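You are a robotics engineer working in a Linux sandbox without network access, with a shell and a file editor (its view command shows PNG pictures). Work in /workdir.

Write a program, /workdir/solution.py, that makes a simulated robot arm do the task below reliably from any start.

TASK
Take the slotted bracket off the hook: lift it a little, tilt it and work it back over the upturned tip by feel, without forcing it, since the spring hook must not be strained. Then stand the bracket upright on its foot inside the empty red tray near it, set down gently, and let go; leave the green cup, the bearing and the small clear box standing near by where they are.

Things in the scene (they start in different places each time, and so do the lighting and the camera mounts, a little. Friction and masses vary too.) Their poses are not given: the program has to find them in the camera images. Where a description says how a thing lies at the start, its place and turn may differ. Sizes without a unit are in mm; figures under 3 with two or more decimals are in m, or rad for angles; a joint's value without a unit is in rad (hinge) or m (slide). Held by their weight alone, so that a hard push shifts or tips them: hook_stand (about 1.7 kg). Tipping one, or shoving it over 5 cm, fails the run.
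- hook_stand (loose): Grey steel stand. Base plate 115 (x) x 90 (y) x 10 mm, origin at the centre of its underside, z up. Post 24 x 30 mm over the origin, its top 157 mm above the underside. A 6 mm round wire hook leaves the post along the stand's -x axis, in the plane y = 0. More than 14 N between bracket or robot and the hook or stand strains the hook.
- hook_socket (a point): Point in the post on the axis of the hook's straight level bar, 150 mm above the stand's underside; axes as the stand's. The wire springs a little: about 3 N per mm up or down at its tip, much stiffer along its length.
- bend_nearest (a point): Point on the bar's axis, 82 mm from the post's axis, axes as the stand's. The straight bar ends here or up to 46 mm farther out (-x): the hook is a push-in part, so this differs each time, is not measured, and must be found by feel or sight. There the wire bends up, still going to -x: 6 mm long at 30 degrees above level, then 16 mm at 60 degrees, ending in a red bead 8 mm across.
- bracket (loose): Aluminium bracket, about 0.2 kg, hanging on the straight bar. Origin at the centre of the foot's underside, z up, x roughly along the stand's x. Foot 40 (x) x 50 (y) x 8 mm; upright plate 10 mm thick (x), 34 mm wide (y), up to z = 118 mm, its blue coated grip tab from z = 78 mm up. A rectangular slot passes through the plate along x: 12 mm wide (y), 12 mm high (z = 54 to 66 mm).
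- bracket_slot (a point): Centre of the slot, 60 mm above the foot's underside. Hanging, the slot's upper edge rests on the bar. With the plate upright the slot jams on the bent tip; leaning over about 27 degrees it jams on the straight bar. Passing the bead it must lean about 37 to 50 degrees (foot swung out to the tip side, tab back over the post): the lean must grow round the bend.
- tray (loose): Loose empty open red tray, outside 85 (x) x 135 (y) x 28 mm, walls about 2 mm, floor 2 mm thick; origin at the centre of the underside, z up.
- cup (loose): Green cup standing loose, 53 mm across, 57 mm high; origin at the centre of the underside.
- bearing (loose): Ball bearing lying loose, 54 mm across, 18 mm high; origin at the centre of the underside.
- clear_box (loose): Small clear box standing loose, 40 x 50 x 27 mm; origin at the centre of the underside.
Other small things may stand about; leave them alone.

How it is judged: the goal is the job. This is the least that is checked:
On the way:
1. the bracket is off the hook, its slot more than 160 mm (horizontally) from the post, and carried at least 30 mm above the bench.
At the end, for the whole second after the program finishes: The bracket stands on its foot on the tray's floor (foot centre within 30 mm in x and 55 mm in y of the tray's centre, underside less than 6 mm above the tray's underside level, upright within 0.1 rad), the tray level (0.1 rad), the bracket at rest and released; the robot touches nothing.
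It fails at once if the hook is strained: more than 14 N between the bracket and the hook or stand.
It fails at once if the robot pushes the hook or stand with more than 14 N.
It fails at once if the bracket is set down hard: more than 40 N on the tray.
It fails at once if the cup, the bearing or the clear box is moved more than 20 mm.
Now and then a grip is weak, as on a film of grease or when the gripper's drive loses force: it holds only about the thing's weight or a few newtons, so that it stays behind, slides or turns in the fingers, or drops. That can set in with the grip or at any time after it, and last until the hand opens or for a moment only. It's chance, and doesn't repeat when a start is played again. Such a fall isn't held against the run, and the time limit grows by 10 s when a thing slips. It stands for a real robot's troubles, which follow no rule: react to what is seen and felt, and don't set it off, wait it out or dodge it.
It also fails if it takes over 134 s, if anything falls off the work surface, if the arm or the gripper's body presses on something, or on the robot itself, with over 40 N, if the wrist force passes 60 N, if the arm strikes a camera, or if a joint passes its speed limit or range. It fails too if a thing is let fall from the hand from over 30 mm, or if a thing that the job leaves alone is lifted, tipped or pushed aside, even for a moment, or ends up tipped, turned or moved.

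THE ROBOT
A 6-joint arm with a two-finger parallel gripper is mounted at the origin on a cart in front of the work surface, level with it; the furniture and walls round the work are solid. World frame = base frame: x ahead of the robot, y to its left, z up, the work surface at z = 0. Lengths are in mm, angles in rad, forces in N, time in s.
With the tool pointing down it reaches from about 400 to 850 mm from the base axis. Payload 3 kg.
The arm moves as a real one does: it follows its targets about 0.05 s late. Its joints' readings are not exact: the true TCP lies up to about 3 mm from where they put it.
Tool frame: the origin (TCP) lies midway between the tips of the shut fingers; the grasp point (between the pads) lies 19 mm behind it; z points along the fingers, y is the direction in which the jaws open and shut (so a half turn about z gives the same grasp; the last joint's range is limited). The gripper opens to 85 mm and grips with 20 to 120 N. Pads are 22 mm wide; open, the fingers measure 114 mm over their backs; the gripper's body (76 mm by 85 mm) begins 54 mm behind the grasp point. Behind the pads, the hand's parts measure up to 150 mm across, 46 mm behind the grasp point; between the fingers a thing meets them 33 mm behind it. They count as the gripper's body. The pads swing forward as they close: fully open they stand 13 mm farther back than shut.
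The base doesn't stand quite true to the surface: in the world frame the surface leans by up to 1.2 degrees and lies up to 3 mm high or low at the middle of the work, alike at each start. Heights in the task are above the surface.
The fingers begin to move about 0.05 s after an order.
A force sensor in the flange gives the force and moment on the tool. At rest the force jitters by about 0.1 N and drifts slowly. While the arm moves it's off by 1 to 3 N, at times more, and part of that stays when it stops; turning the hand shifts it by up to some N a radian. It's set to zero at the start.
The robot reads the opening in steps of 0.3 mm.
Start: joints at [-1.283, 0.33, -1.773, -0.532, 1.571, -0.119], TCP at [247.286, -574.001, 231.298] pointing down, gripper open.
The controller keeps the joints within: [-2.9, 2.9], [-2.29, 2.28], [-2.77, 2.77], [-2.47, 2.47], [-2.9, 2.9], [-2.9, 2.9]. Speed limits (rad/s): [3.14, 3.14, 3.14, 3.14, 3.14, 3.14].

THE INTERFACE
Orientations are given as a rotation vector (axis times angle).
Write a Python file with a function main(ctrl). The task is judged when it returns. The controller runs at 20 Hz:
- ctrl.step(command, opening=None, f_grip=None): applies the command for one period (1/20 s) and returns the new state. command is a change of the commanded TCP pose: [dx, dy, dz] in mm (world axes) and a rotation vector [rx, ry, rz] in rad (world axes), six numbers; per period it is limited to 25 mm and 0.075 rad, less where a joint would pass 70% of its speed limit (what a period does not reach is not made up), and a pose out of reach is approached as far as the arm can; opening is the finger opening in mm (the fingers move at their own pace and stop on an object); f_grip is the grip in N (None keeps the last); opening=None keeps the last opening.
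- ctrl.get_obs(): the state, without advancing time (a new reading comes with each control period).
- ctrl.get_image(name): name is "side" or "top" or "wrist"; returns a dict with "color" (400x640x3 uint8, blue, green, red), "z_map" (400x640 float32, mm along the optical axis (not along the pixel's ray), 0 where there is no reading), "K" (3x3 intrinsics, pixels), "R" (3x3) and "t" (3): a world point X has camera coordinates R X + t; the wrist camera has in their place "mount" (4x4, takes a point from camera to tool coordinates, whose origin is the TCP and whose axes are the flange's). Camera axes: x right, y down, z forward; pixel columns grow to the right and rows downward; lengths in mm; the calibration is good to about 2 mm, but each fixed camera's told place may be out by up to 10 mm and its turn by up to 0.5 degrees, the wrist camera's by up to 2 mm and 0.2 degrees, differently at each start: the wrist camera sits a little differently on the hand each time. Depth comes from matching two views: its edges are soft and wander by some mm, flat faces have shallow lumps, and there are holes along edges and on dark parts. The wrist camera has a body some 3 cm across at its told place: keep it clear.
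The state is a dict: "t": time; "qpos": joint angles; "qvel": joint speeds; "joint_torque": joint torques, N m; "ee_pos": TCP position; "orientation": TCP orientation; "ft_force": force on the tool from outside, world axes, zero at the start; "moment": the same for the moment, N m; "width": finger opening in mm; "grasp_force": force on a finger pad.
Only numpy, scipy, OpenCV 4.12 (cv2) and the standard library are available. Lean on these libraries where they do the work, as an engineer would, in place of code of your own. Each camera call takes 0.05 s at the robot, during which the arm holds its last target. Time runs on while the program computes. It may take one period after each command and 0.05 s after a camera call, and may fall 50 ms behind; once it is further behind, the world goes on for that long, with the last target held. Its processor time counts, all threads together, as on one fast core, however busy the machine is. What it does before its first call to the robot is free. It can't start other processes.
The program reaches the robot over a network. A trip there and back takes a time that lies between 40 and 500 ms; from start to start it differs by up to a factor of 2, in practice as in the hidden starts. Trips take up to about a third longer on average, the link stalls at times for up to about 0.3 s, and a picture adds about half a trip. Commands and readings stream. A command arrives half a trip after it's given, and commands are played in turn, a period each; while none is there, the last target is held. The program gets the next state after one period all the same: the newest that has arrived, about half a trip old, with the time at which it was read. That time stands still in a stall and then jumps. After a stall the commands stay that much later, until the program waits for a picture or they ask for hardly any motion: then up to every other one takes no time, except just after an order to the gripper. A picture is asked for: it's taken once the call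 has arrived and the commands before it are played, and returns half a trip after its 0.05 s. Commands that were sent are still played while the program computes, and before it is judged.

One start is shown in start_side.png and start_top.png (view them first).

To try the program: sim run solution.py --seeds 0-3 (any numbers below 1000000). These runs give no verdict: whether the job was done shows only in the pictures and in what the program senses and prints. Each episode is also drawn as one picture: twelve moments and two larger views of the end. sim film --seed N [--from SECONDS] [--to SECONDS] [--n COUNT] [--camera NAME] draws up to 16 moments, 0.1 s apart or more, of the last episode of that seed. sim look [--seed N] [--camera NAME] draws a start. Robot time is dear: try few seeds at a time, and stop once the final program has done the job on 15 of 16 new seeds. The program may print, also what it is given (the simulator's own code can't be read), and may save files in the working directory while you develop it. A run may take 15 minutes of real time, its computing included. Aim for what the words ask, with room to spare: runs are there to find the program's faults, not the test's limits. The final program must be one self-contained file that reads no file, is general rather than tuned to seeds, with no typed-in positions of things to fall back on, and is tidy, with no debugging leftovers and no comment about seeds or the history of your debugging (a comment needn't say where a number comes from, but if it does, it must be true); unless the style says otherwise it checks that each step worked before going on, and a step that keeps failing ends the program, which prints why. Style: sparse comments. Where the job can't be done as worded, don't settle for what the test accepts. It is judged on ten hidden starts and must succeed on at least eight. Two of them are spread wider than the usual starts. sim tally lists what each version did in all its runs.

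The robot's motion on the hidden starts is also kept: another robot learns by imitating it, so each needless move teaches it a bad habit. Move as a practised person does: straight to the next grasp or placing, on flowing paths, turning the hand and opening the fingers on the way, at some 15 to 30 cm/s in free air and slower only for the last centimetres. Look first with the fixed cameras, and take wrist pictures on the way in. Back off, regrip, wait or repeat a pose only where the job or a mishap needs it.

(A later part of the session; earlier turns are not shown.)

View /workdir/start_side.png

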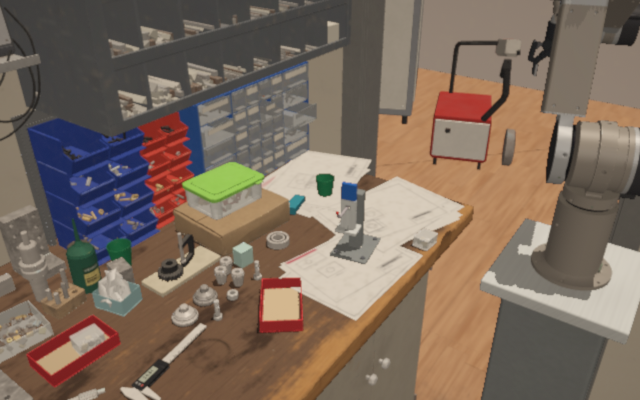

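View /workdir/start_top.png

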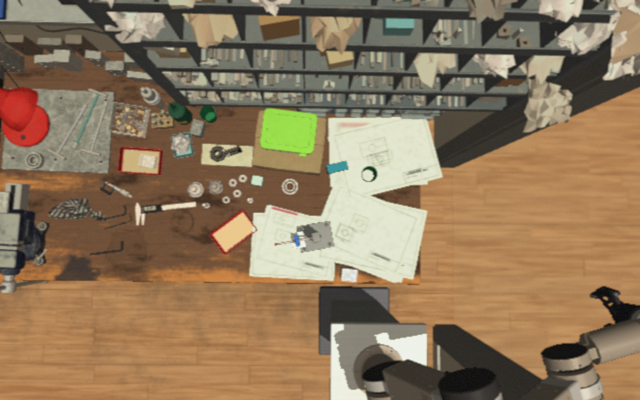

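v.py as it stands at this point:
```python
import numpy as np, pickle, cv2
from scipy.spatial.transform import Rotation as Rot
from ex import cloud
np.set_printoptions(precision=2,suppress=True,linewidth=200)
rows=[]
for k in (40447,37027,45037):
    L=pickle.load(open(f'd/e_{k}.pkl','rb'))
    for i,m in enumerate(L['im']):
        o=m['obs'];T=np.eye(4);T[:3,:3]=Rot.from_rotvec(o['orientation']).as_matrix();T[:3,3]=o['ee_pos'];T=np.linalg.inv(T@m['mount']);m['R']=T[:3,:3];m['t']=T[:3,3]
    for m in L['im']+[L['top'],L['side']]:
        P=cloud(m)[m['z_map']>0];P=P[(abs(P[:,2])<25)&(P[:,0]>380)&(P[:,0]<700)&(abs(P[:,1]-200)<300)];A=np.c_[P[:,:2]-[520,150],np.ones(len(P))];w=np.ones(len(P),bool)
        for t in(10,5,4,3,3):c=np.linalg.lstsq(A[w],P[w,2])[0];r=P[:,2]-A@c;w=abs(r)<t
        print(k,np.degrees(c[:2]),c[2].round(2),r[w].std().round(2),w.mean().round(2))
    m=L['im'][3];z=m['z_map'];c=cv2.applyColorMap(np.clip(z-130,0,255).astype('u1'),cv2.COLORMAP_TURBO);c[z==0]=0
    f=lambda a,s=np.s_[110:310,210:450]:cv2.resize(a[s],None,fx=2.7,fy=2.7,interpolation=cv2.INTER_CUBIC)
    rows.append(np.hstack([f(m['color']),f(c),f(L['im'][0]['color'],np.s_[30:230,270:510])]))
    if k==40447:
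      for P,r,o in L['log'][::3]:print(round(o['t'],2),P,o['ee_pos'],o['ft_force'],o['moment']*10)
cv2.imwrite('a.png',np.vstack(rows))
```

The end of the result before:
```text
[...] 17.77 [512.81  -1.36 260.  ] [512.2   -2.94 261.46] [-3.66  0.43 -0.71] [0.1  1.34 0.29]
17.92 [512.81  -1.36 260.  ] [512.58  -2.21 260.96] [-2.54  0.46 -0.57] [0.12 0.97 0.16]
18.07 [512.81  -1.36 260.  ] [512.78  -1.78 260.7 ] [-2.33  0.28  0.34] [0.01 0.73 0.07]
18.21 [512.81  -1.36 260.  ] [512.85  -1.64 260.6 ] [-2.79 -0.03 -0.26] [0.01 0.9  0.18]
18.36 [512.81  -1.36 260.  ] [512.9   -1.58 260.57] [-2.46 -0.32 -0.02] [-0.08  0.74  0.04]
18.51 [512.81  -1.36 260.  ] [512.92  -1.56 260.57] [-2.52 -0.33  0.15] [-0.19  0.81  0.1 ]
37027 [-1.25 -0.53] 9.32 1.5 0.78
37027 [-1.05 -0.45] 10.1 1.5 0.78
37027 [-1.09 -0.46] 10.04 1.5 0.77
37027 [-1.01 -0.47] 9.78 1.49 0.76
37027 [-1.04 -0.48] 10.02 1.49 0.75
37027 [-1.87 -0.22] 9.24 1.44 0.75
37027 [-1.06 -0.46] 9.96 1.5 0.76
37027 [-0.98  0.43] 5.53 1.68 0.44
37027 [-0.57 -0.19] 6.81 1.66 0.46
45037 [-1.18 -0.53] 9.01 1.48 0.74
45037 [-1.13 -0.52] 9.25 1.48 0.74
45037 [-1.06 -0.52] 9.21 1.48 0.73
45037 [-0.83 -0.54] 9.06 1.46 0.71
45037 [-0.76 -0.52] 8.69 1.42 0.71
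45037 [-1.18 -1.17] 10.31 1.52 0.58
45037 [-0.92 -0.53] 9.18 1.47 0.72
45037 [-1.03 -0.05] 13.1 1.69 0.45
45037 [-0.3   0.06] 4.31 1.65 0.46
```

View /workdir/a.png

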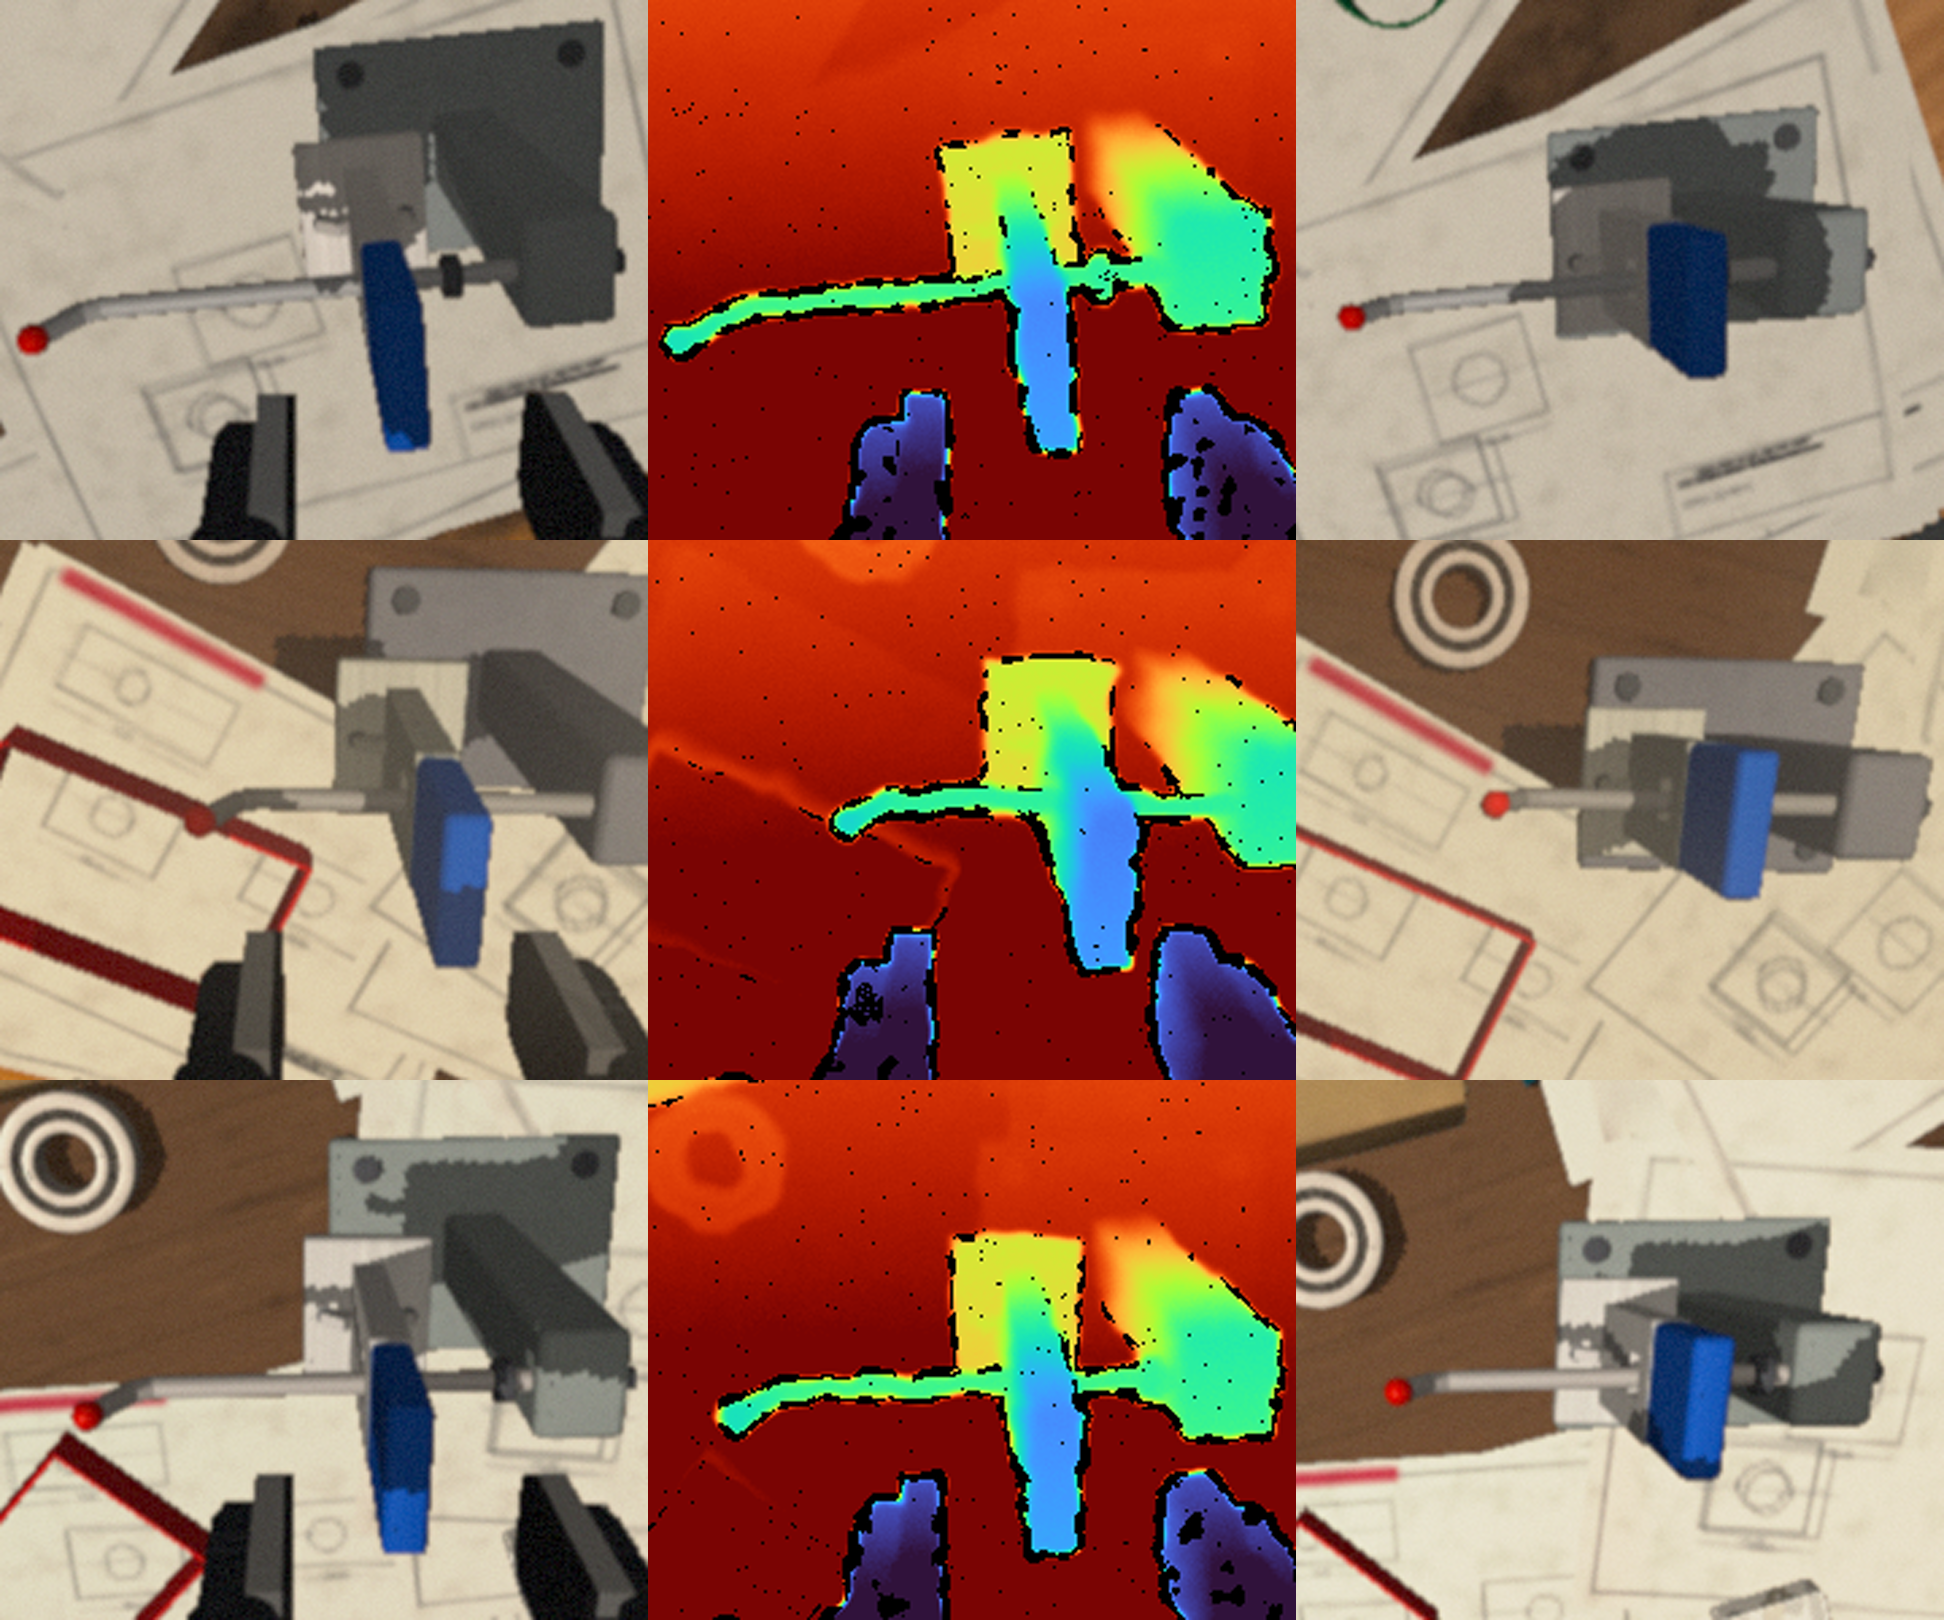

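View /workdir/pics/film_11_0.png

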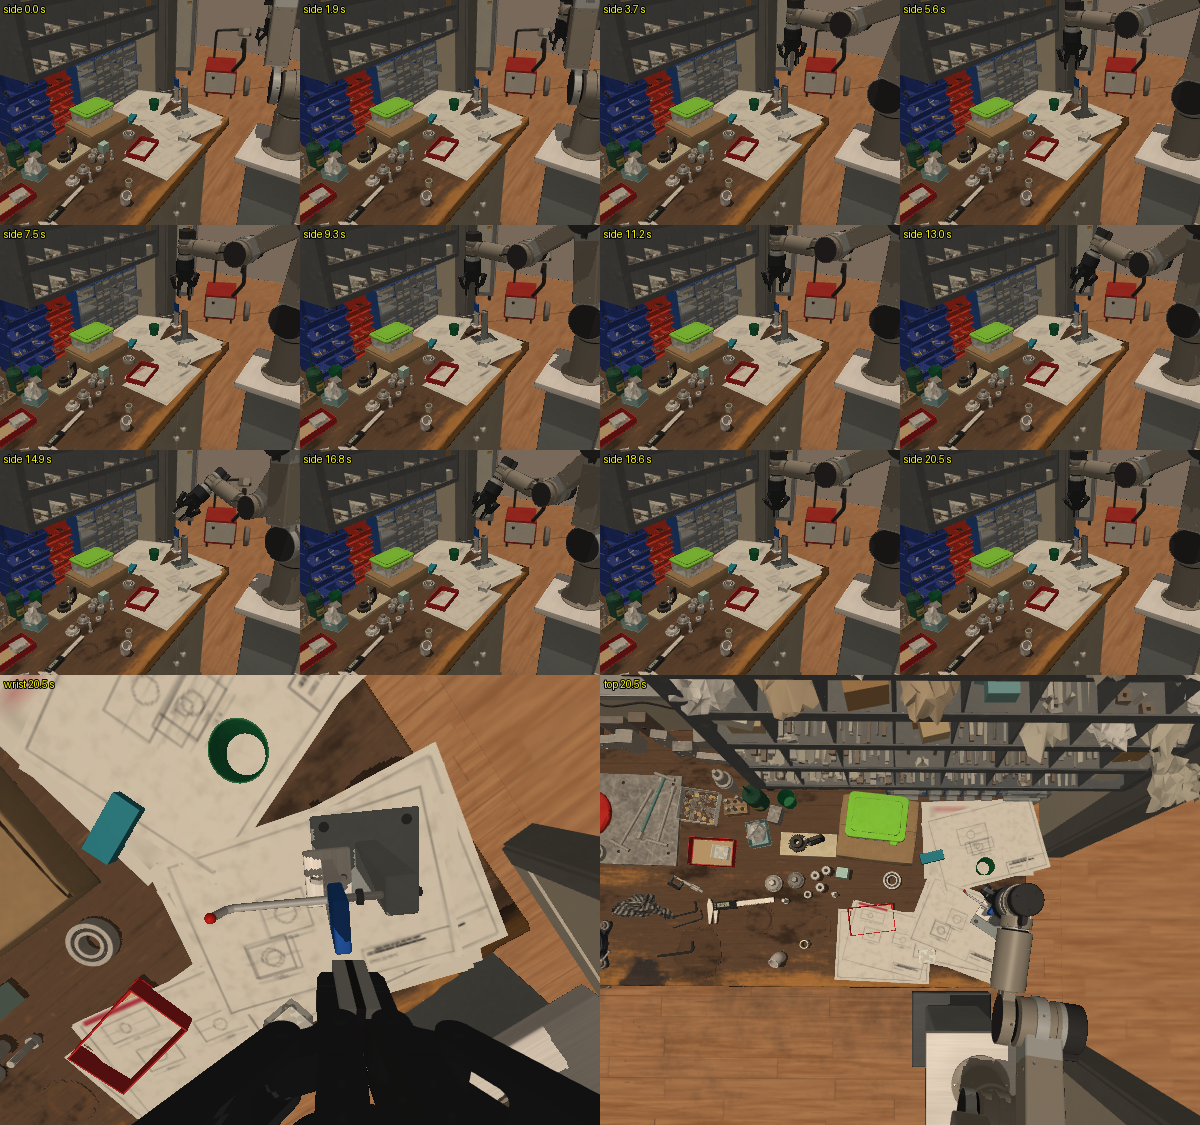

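```bash
cd /workdir; cat > kin.py <<'E'
import numpy as np, pickle, cv2
from scipy.spatial.transform import Rotation as Rot
from scipy.optimize import least_squares
np.set_printoptions(precision=2,suppress=True,linewidth=200)
Ls=[pickle.load(open(f'd/e_{k}.pkl','rb')) for k in (40447,37027,45037)]
O=[o for L in Ls for _,_,o in L['log']]
q=np.array([o['qpos'] for o in O]);P=np.array([o['ee_pos'] for o in O]);R=Rot.from_rotvec([o['orientation'] for o in O])
import itertools
E=np.eye(3)
def chain(q,ax):
    r=Rot.identity(len(q));out=[]
    for i in range(6):r=r*Rot.from_rotvec(q[:,i,None]*ax[i]);out.append(r)
    return out
best=[]
for s in(1,-1):
 for a5 in(E[0],-E[0],E[2],-E[2]):
  for a6 in list(E)+list(-E):
    ax=[E[2],s*E[1],-s*E[1],s*E[1],a5,a6];c=chain(q,ax);d=c[-1].inv()*R;e=(d*d.mean().inv()).magnitude().max()
    if e<.02:
        A=np.concatenate([np.tile(E,(len(q),1,1))]+[r.as_matrix() for r in c],2).reshape(-1,21)
        x=np.linalg.lstsq(A,P.ravel(),rcond=1e-6)[0];print(np.array(ax).tolist(),e,d.mean().as_matrix(),x.reshape(-1,3),abs(A@x-P.ravel()).max())
E
python3 kin.py
```

```text
[[0.0, 0.0, 1.0], [0.0, 1.0, 0.0], [-0.0, -1.0, -0.0], [0.0, 1.0, 0.0], [0.0, 0.0, 1.0], [-0.0, -1.0, -0.0]] 1.4113485042901934e-14 [[ 0. -1.  0.]
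 [ 0. -0. -1.]
 [ 1.  0.  0.]] [[  -0.      0.    137.76]
 [   0.     18.55  137.76]
 [  -0.     18.55  361.9 ]
 [  -0.     18.55  314.84]
 [  -0.     18.55  116.01]
 [  -0.   -113.45  116.01]
 [   0.   -113.45   -0.  ]] 1.2505552149377763e-12
```

```bash
cd /workdir; cat > kin.py <<'E'
import numpy as np, pickle, cv2
from scipy.spatial.transform import Rotation as Rot
np.set_printoptions(precision=2,suppress=True,linewidth=200)
AX=np.array([[0,0,1],[0,1,0],[0,-1,0],[0,1,0],[0,0,1],[0,-1,0.]])
LK=np.array([[0,0,275.52],[0,0,361.9],[0,0,314.84],[0,74.2,0],[0,0,232.02],[0,-226.9,0]])
FL=np.array([[0,-1,0],[0,0,-1],[1,0,0.]])
def fk(q):
    R=np.eye(3);p=np.zeros(3);o=[];a=[]
    for i in range(6):
        o.append(p);a.append(R@AX[i]);R=R@cv2.Rodrigues(AX[i]*q[i])[0];p=p+R@LK[i]
    a=np.array(a);return p,R@FL,np.vstack([np.cross(a,p-np.array(o)).T,a.T])
def ik(P,r,q):
    for _ in range(3):
        p,R,J=fk(q);q=q+np.linalg.solve(J,np.r_[P-p,Rot.from_matrix(Rot.from_rotvec(r).as_matrix()@R.T).as_rotvec()])
    return q
def plot(panels,fn,W=1800,H=220):
    out=[]
    for name,ser in panels:
        im=np.full((H,W,3),255,'u1');x0=min(s[0].min() for s in ser);x1=max(s[0].max() for s in ser);y0=min(s[1].min() for s in ser);y1=max(s[1].max() for s in ser)+1e-6
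        f=lambda x,y:np.c_[(x-x0)/(x1-x0)*(W-1),(H-8)-(y-y0)/(y1-y0)*(H-16)].astype('i4')
        cv2.polylines(im,[f(np.array([x0,x1]),np.zeros(2))],0,(180,)*3)
        for t in range(int(x0)+1,int(x1)+1):
            u=int(f(t,0)[0,0]);cv2.line(im,(u,0),(u,H),(225,)*3);cv2.putText(im,str(t),(u,H-4),0,.4,(0,0,0))
        for s,c in zip(ser,[(0,0,220),(0,150,0),(220,0,0),(0,0,0),(200,0,200),(0,160,220)]):cv2.polylines(im,[f(*s)],0,c,1,cv2.LINE_AA)
        cv2.putText(im,f'{name} [{y0:.2f},{y1:.2f}]',(5,16),0,.55,(0,0,0));im[-1]=0;out.append(im)
    cv2.imwrite(fn,np.vstack(out))
if __name__=='__main__':
    L=pickle.load(open('d/e_40447.pkl','rb'));q=L['log'][0][2]['qpos'];print(fk(q)[0],L['log'][0][2]['ee_pos'])
    t=np.array([o['t'] for _,_,o in L['log']]);v=np.array([o['qvel'] for _,_,o in L['log']]);Q=np.array([o['qpos'] for _,_,o in L['log']]);tq=np.array([o['joint_torque'] for _,_,o in L['log']])
    C=[]
    for P,r,o in L['log']:q=ik(P,r,q);C.append(q)
    C=np.array(C);k=np.where((t>11.2)&(t<18.6))[0]
    e=[]
    for i in k:
        js=np.arange(i-14,i,.01);c=np.stack([np.interp(js,np.arange(len(C)),C[:,j]) for j in range(6)],1);b=abs(c[:,4]-Q[i,4]).argmin();e.append((Q[i]-c[b])*1000)
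    e=np.array(e)
    plot([(f'j{j} err mrad, vel*10',[(t[k],e[:,j]),(t[k],v[k,j]*10),(t[k],(tq[k,j]-tq[k,j].mean())/3)]) for j in range(6)],'a.png')
E
python3 kin.py
```

View /workdir/a.png

```text
[ 247.17 -573.79  230.73] [ 247.17 -573.79  230.73]
```

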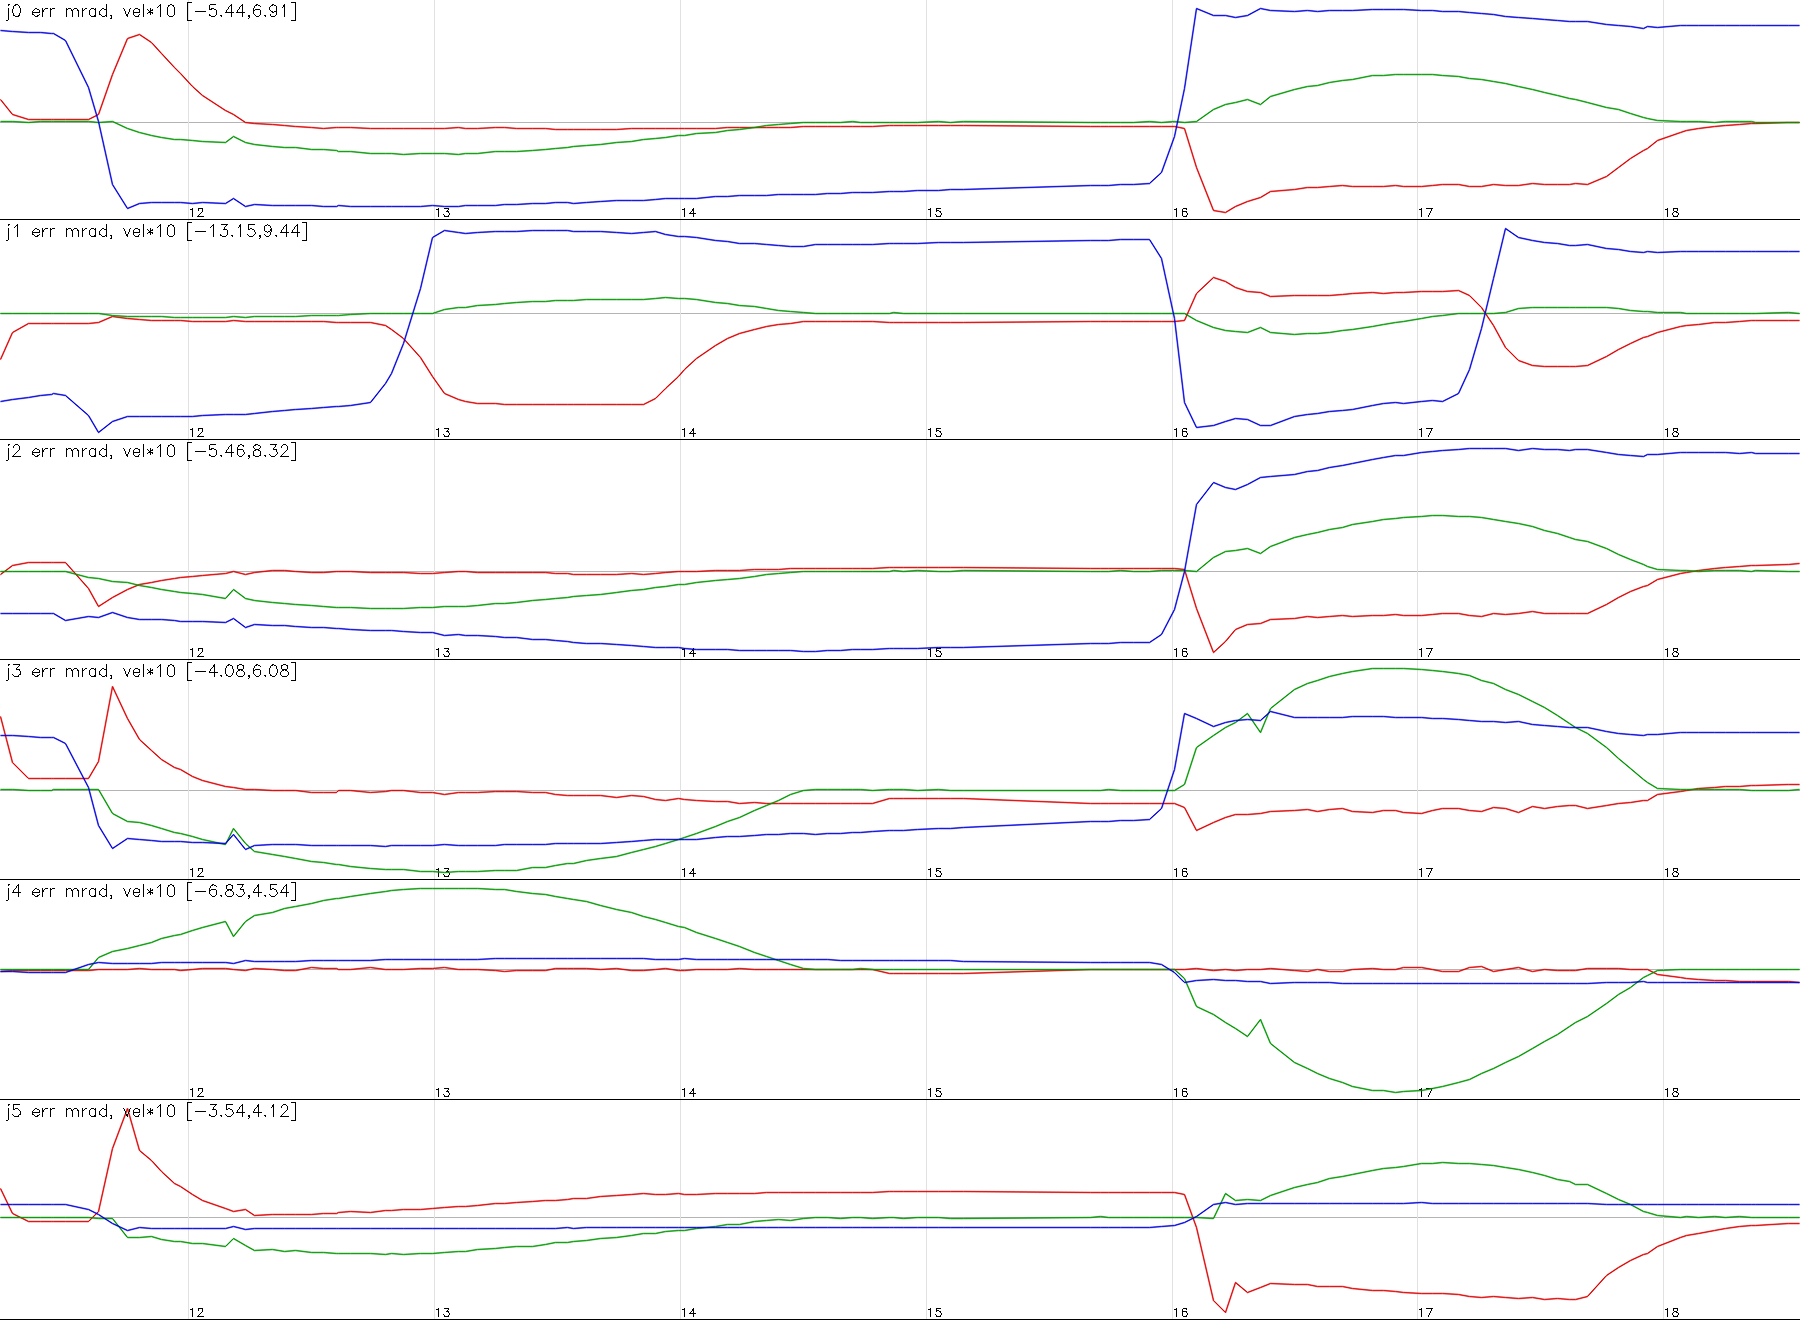

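```bash
cd /workdir; cat > ex2.py <<'E'
import numpy as np, pickle, cv2
from scipy.spatial.transform import Rotation as Rot
AX=np.array([[0,0,1],[0,1,0],[0,-1,0],[0,1,0],[0,0,1],[0,-1,0.]])
LK=np.array([[0,0,275.52],[0,0,361.9],[0,0,314.84],[0,74.2,0],[0,0,232.02],[0,-226.9,0]])
FL=np.array([[0,-1,0],[0,0,-1],[1,0,0.]])
def fk(q):
    R=np.eye(3);p=np.zeros(3)
    for i in range(6):R=R@cv2.Rodrigues(AX[i]*q[i])[0];p=p+R@LK[i]
    return p,R@FL
def main(ctrl):
    q0=ctrl.get_obs()['qpos'];P,R=fk(q0);log=[];s=np.zeros(6);ff=np.zeros(6);qp=q0
    for g in(0,1):
      for i in range(160):
        q=q0+.03*(np.cos(i*2*np.pi/80)-1)*np.array([1,1,-1,1,1,1])
        s2=np.clip(s+(q-qp)/2e-4,-1,1);ff=ff*.78+(s2-s)*np.array([2.5,4.5,2.,1,.5,1.5])*1e-3*g;s=s2;qp=q
        p,r=fk(q+ff);o=ctrl.step(np.r_[p-P,Rot.from_matrix(r@R.T).as_rotvec()]);P,R=p,r;log.append((q,ff,o))
    pickle.dump(log,open('d/fr.pkl','wb'))
E
sim run ex2.py --seeds 4
cat > v.py <<'E'
from kin import *
log=pickle.load(open('d/fr.pkl','rb'));t=np.array([o['t'] for *_,o in log]);Q=np.array([o['qpos'] for *_,o in log]);tq=np.array([o['joint_torque'] for *_,o in log]);C=np.array([l[0] for l in log]);tc=np.arange(len(C))*.05
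d=min(np.arange(0,.6,.005),key=lambda d:np.std(np.interp(t-d,tc,C[:,4])-Q[:,4]));print(d)
plot([(f'j{j}',[(t,1e3*(Q[:,j]-np.interp(t-d,tc,C[:,j]))),(t,(Q[:,j]-Q[:,j].mean())*100),(t,(tq[:,j]-tq[:,j].mean())/tq[:,j].std())]) for j in range(6)],'a.png')
for k in (40447,37027,45037):
    L=pickle.load(open(f'd/e_{k}.pkl','rb'));T=np.array([o['joint_torque'] for *_,o in L['log']]);print(T[-42]-T[-60])
E
python3 v.py
```

View /workdir/a.png

```text
seed 4: ran (17.47 s)
  peaks (forces smoothed over 0.04 s; joint_speed as a share of its limit): {'wrist_N': 1.12, 'joint_speed': 0.02}
seed 4 drawn, picture: /workdir/pics/film_12_4.png
1 run
0.28
[ 31.78 -57.76  34.85  15.65  -3.43   2.71]
[ 31.48 -57.24 -32.59 -16.63  -3.29   2.68]
[ 31.51 -60.3   33.86  15.68  -3.4    2.68]
```

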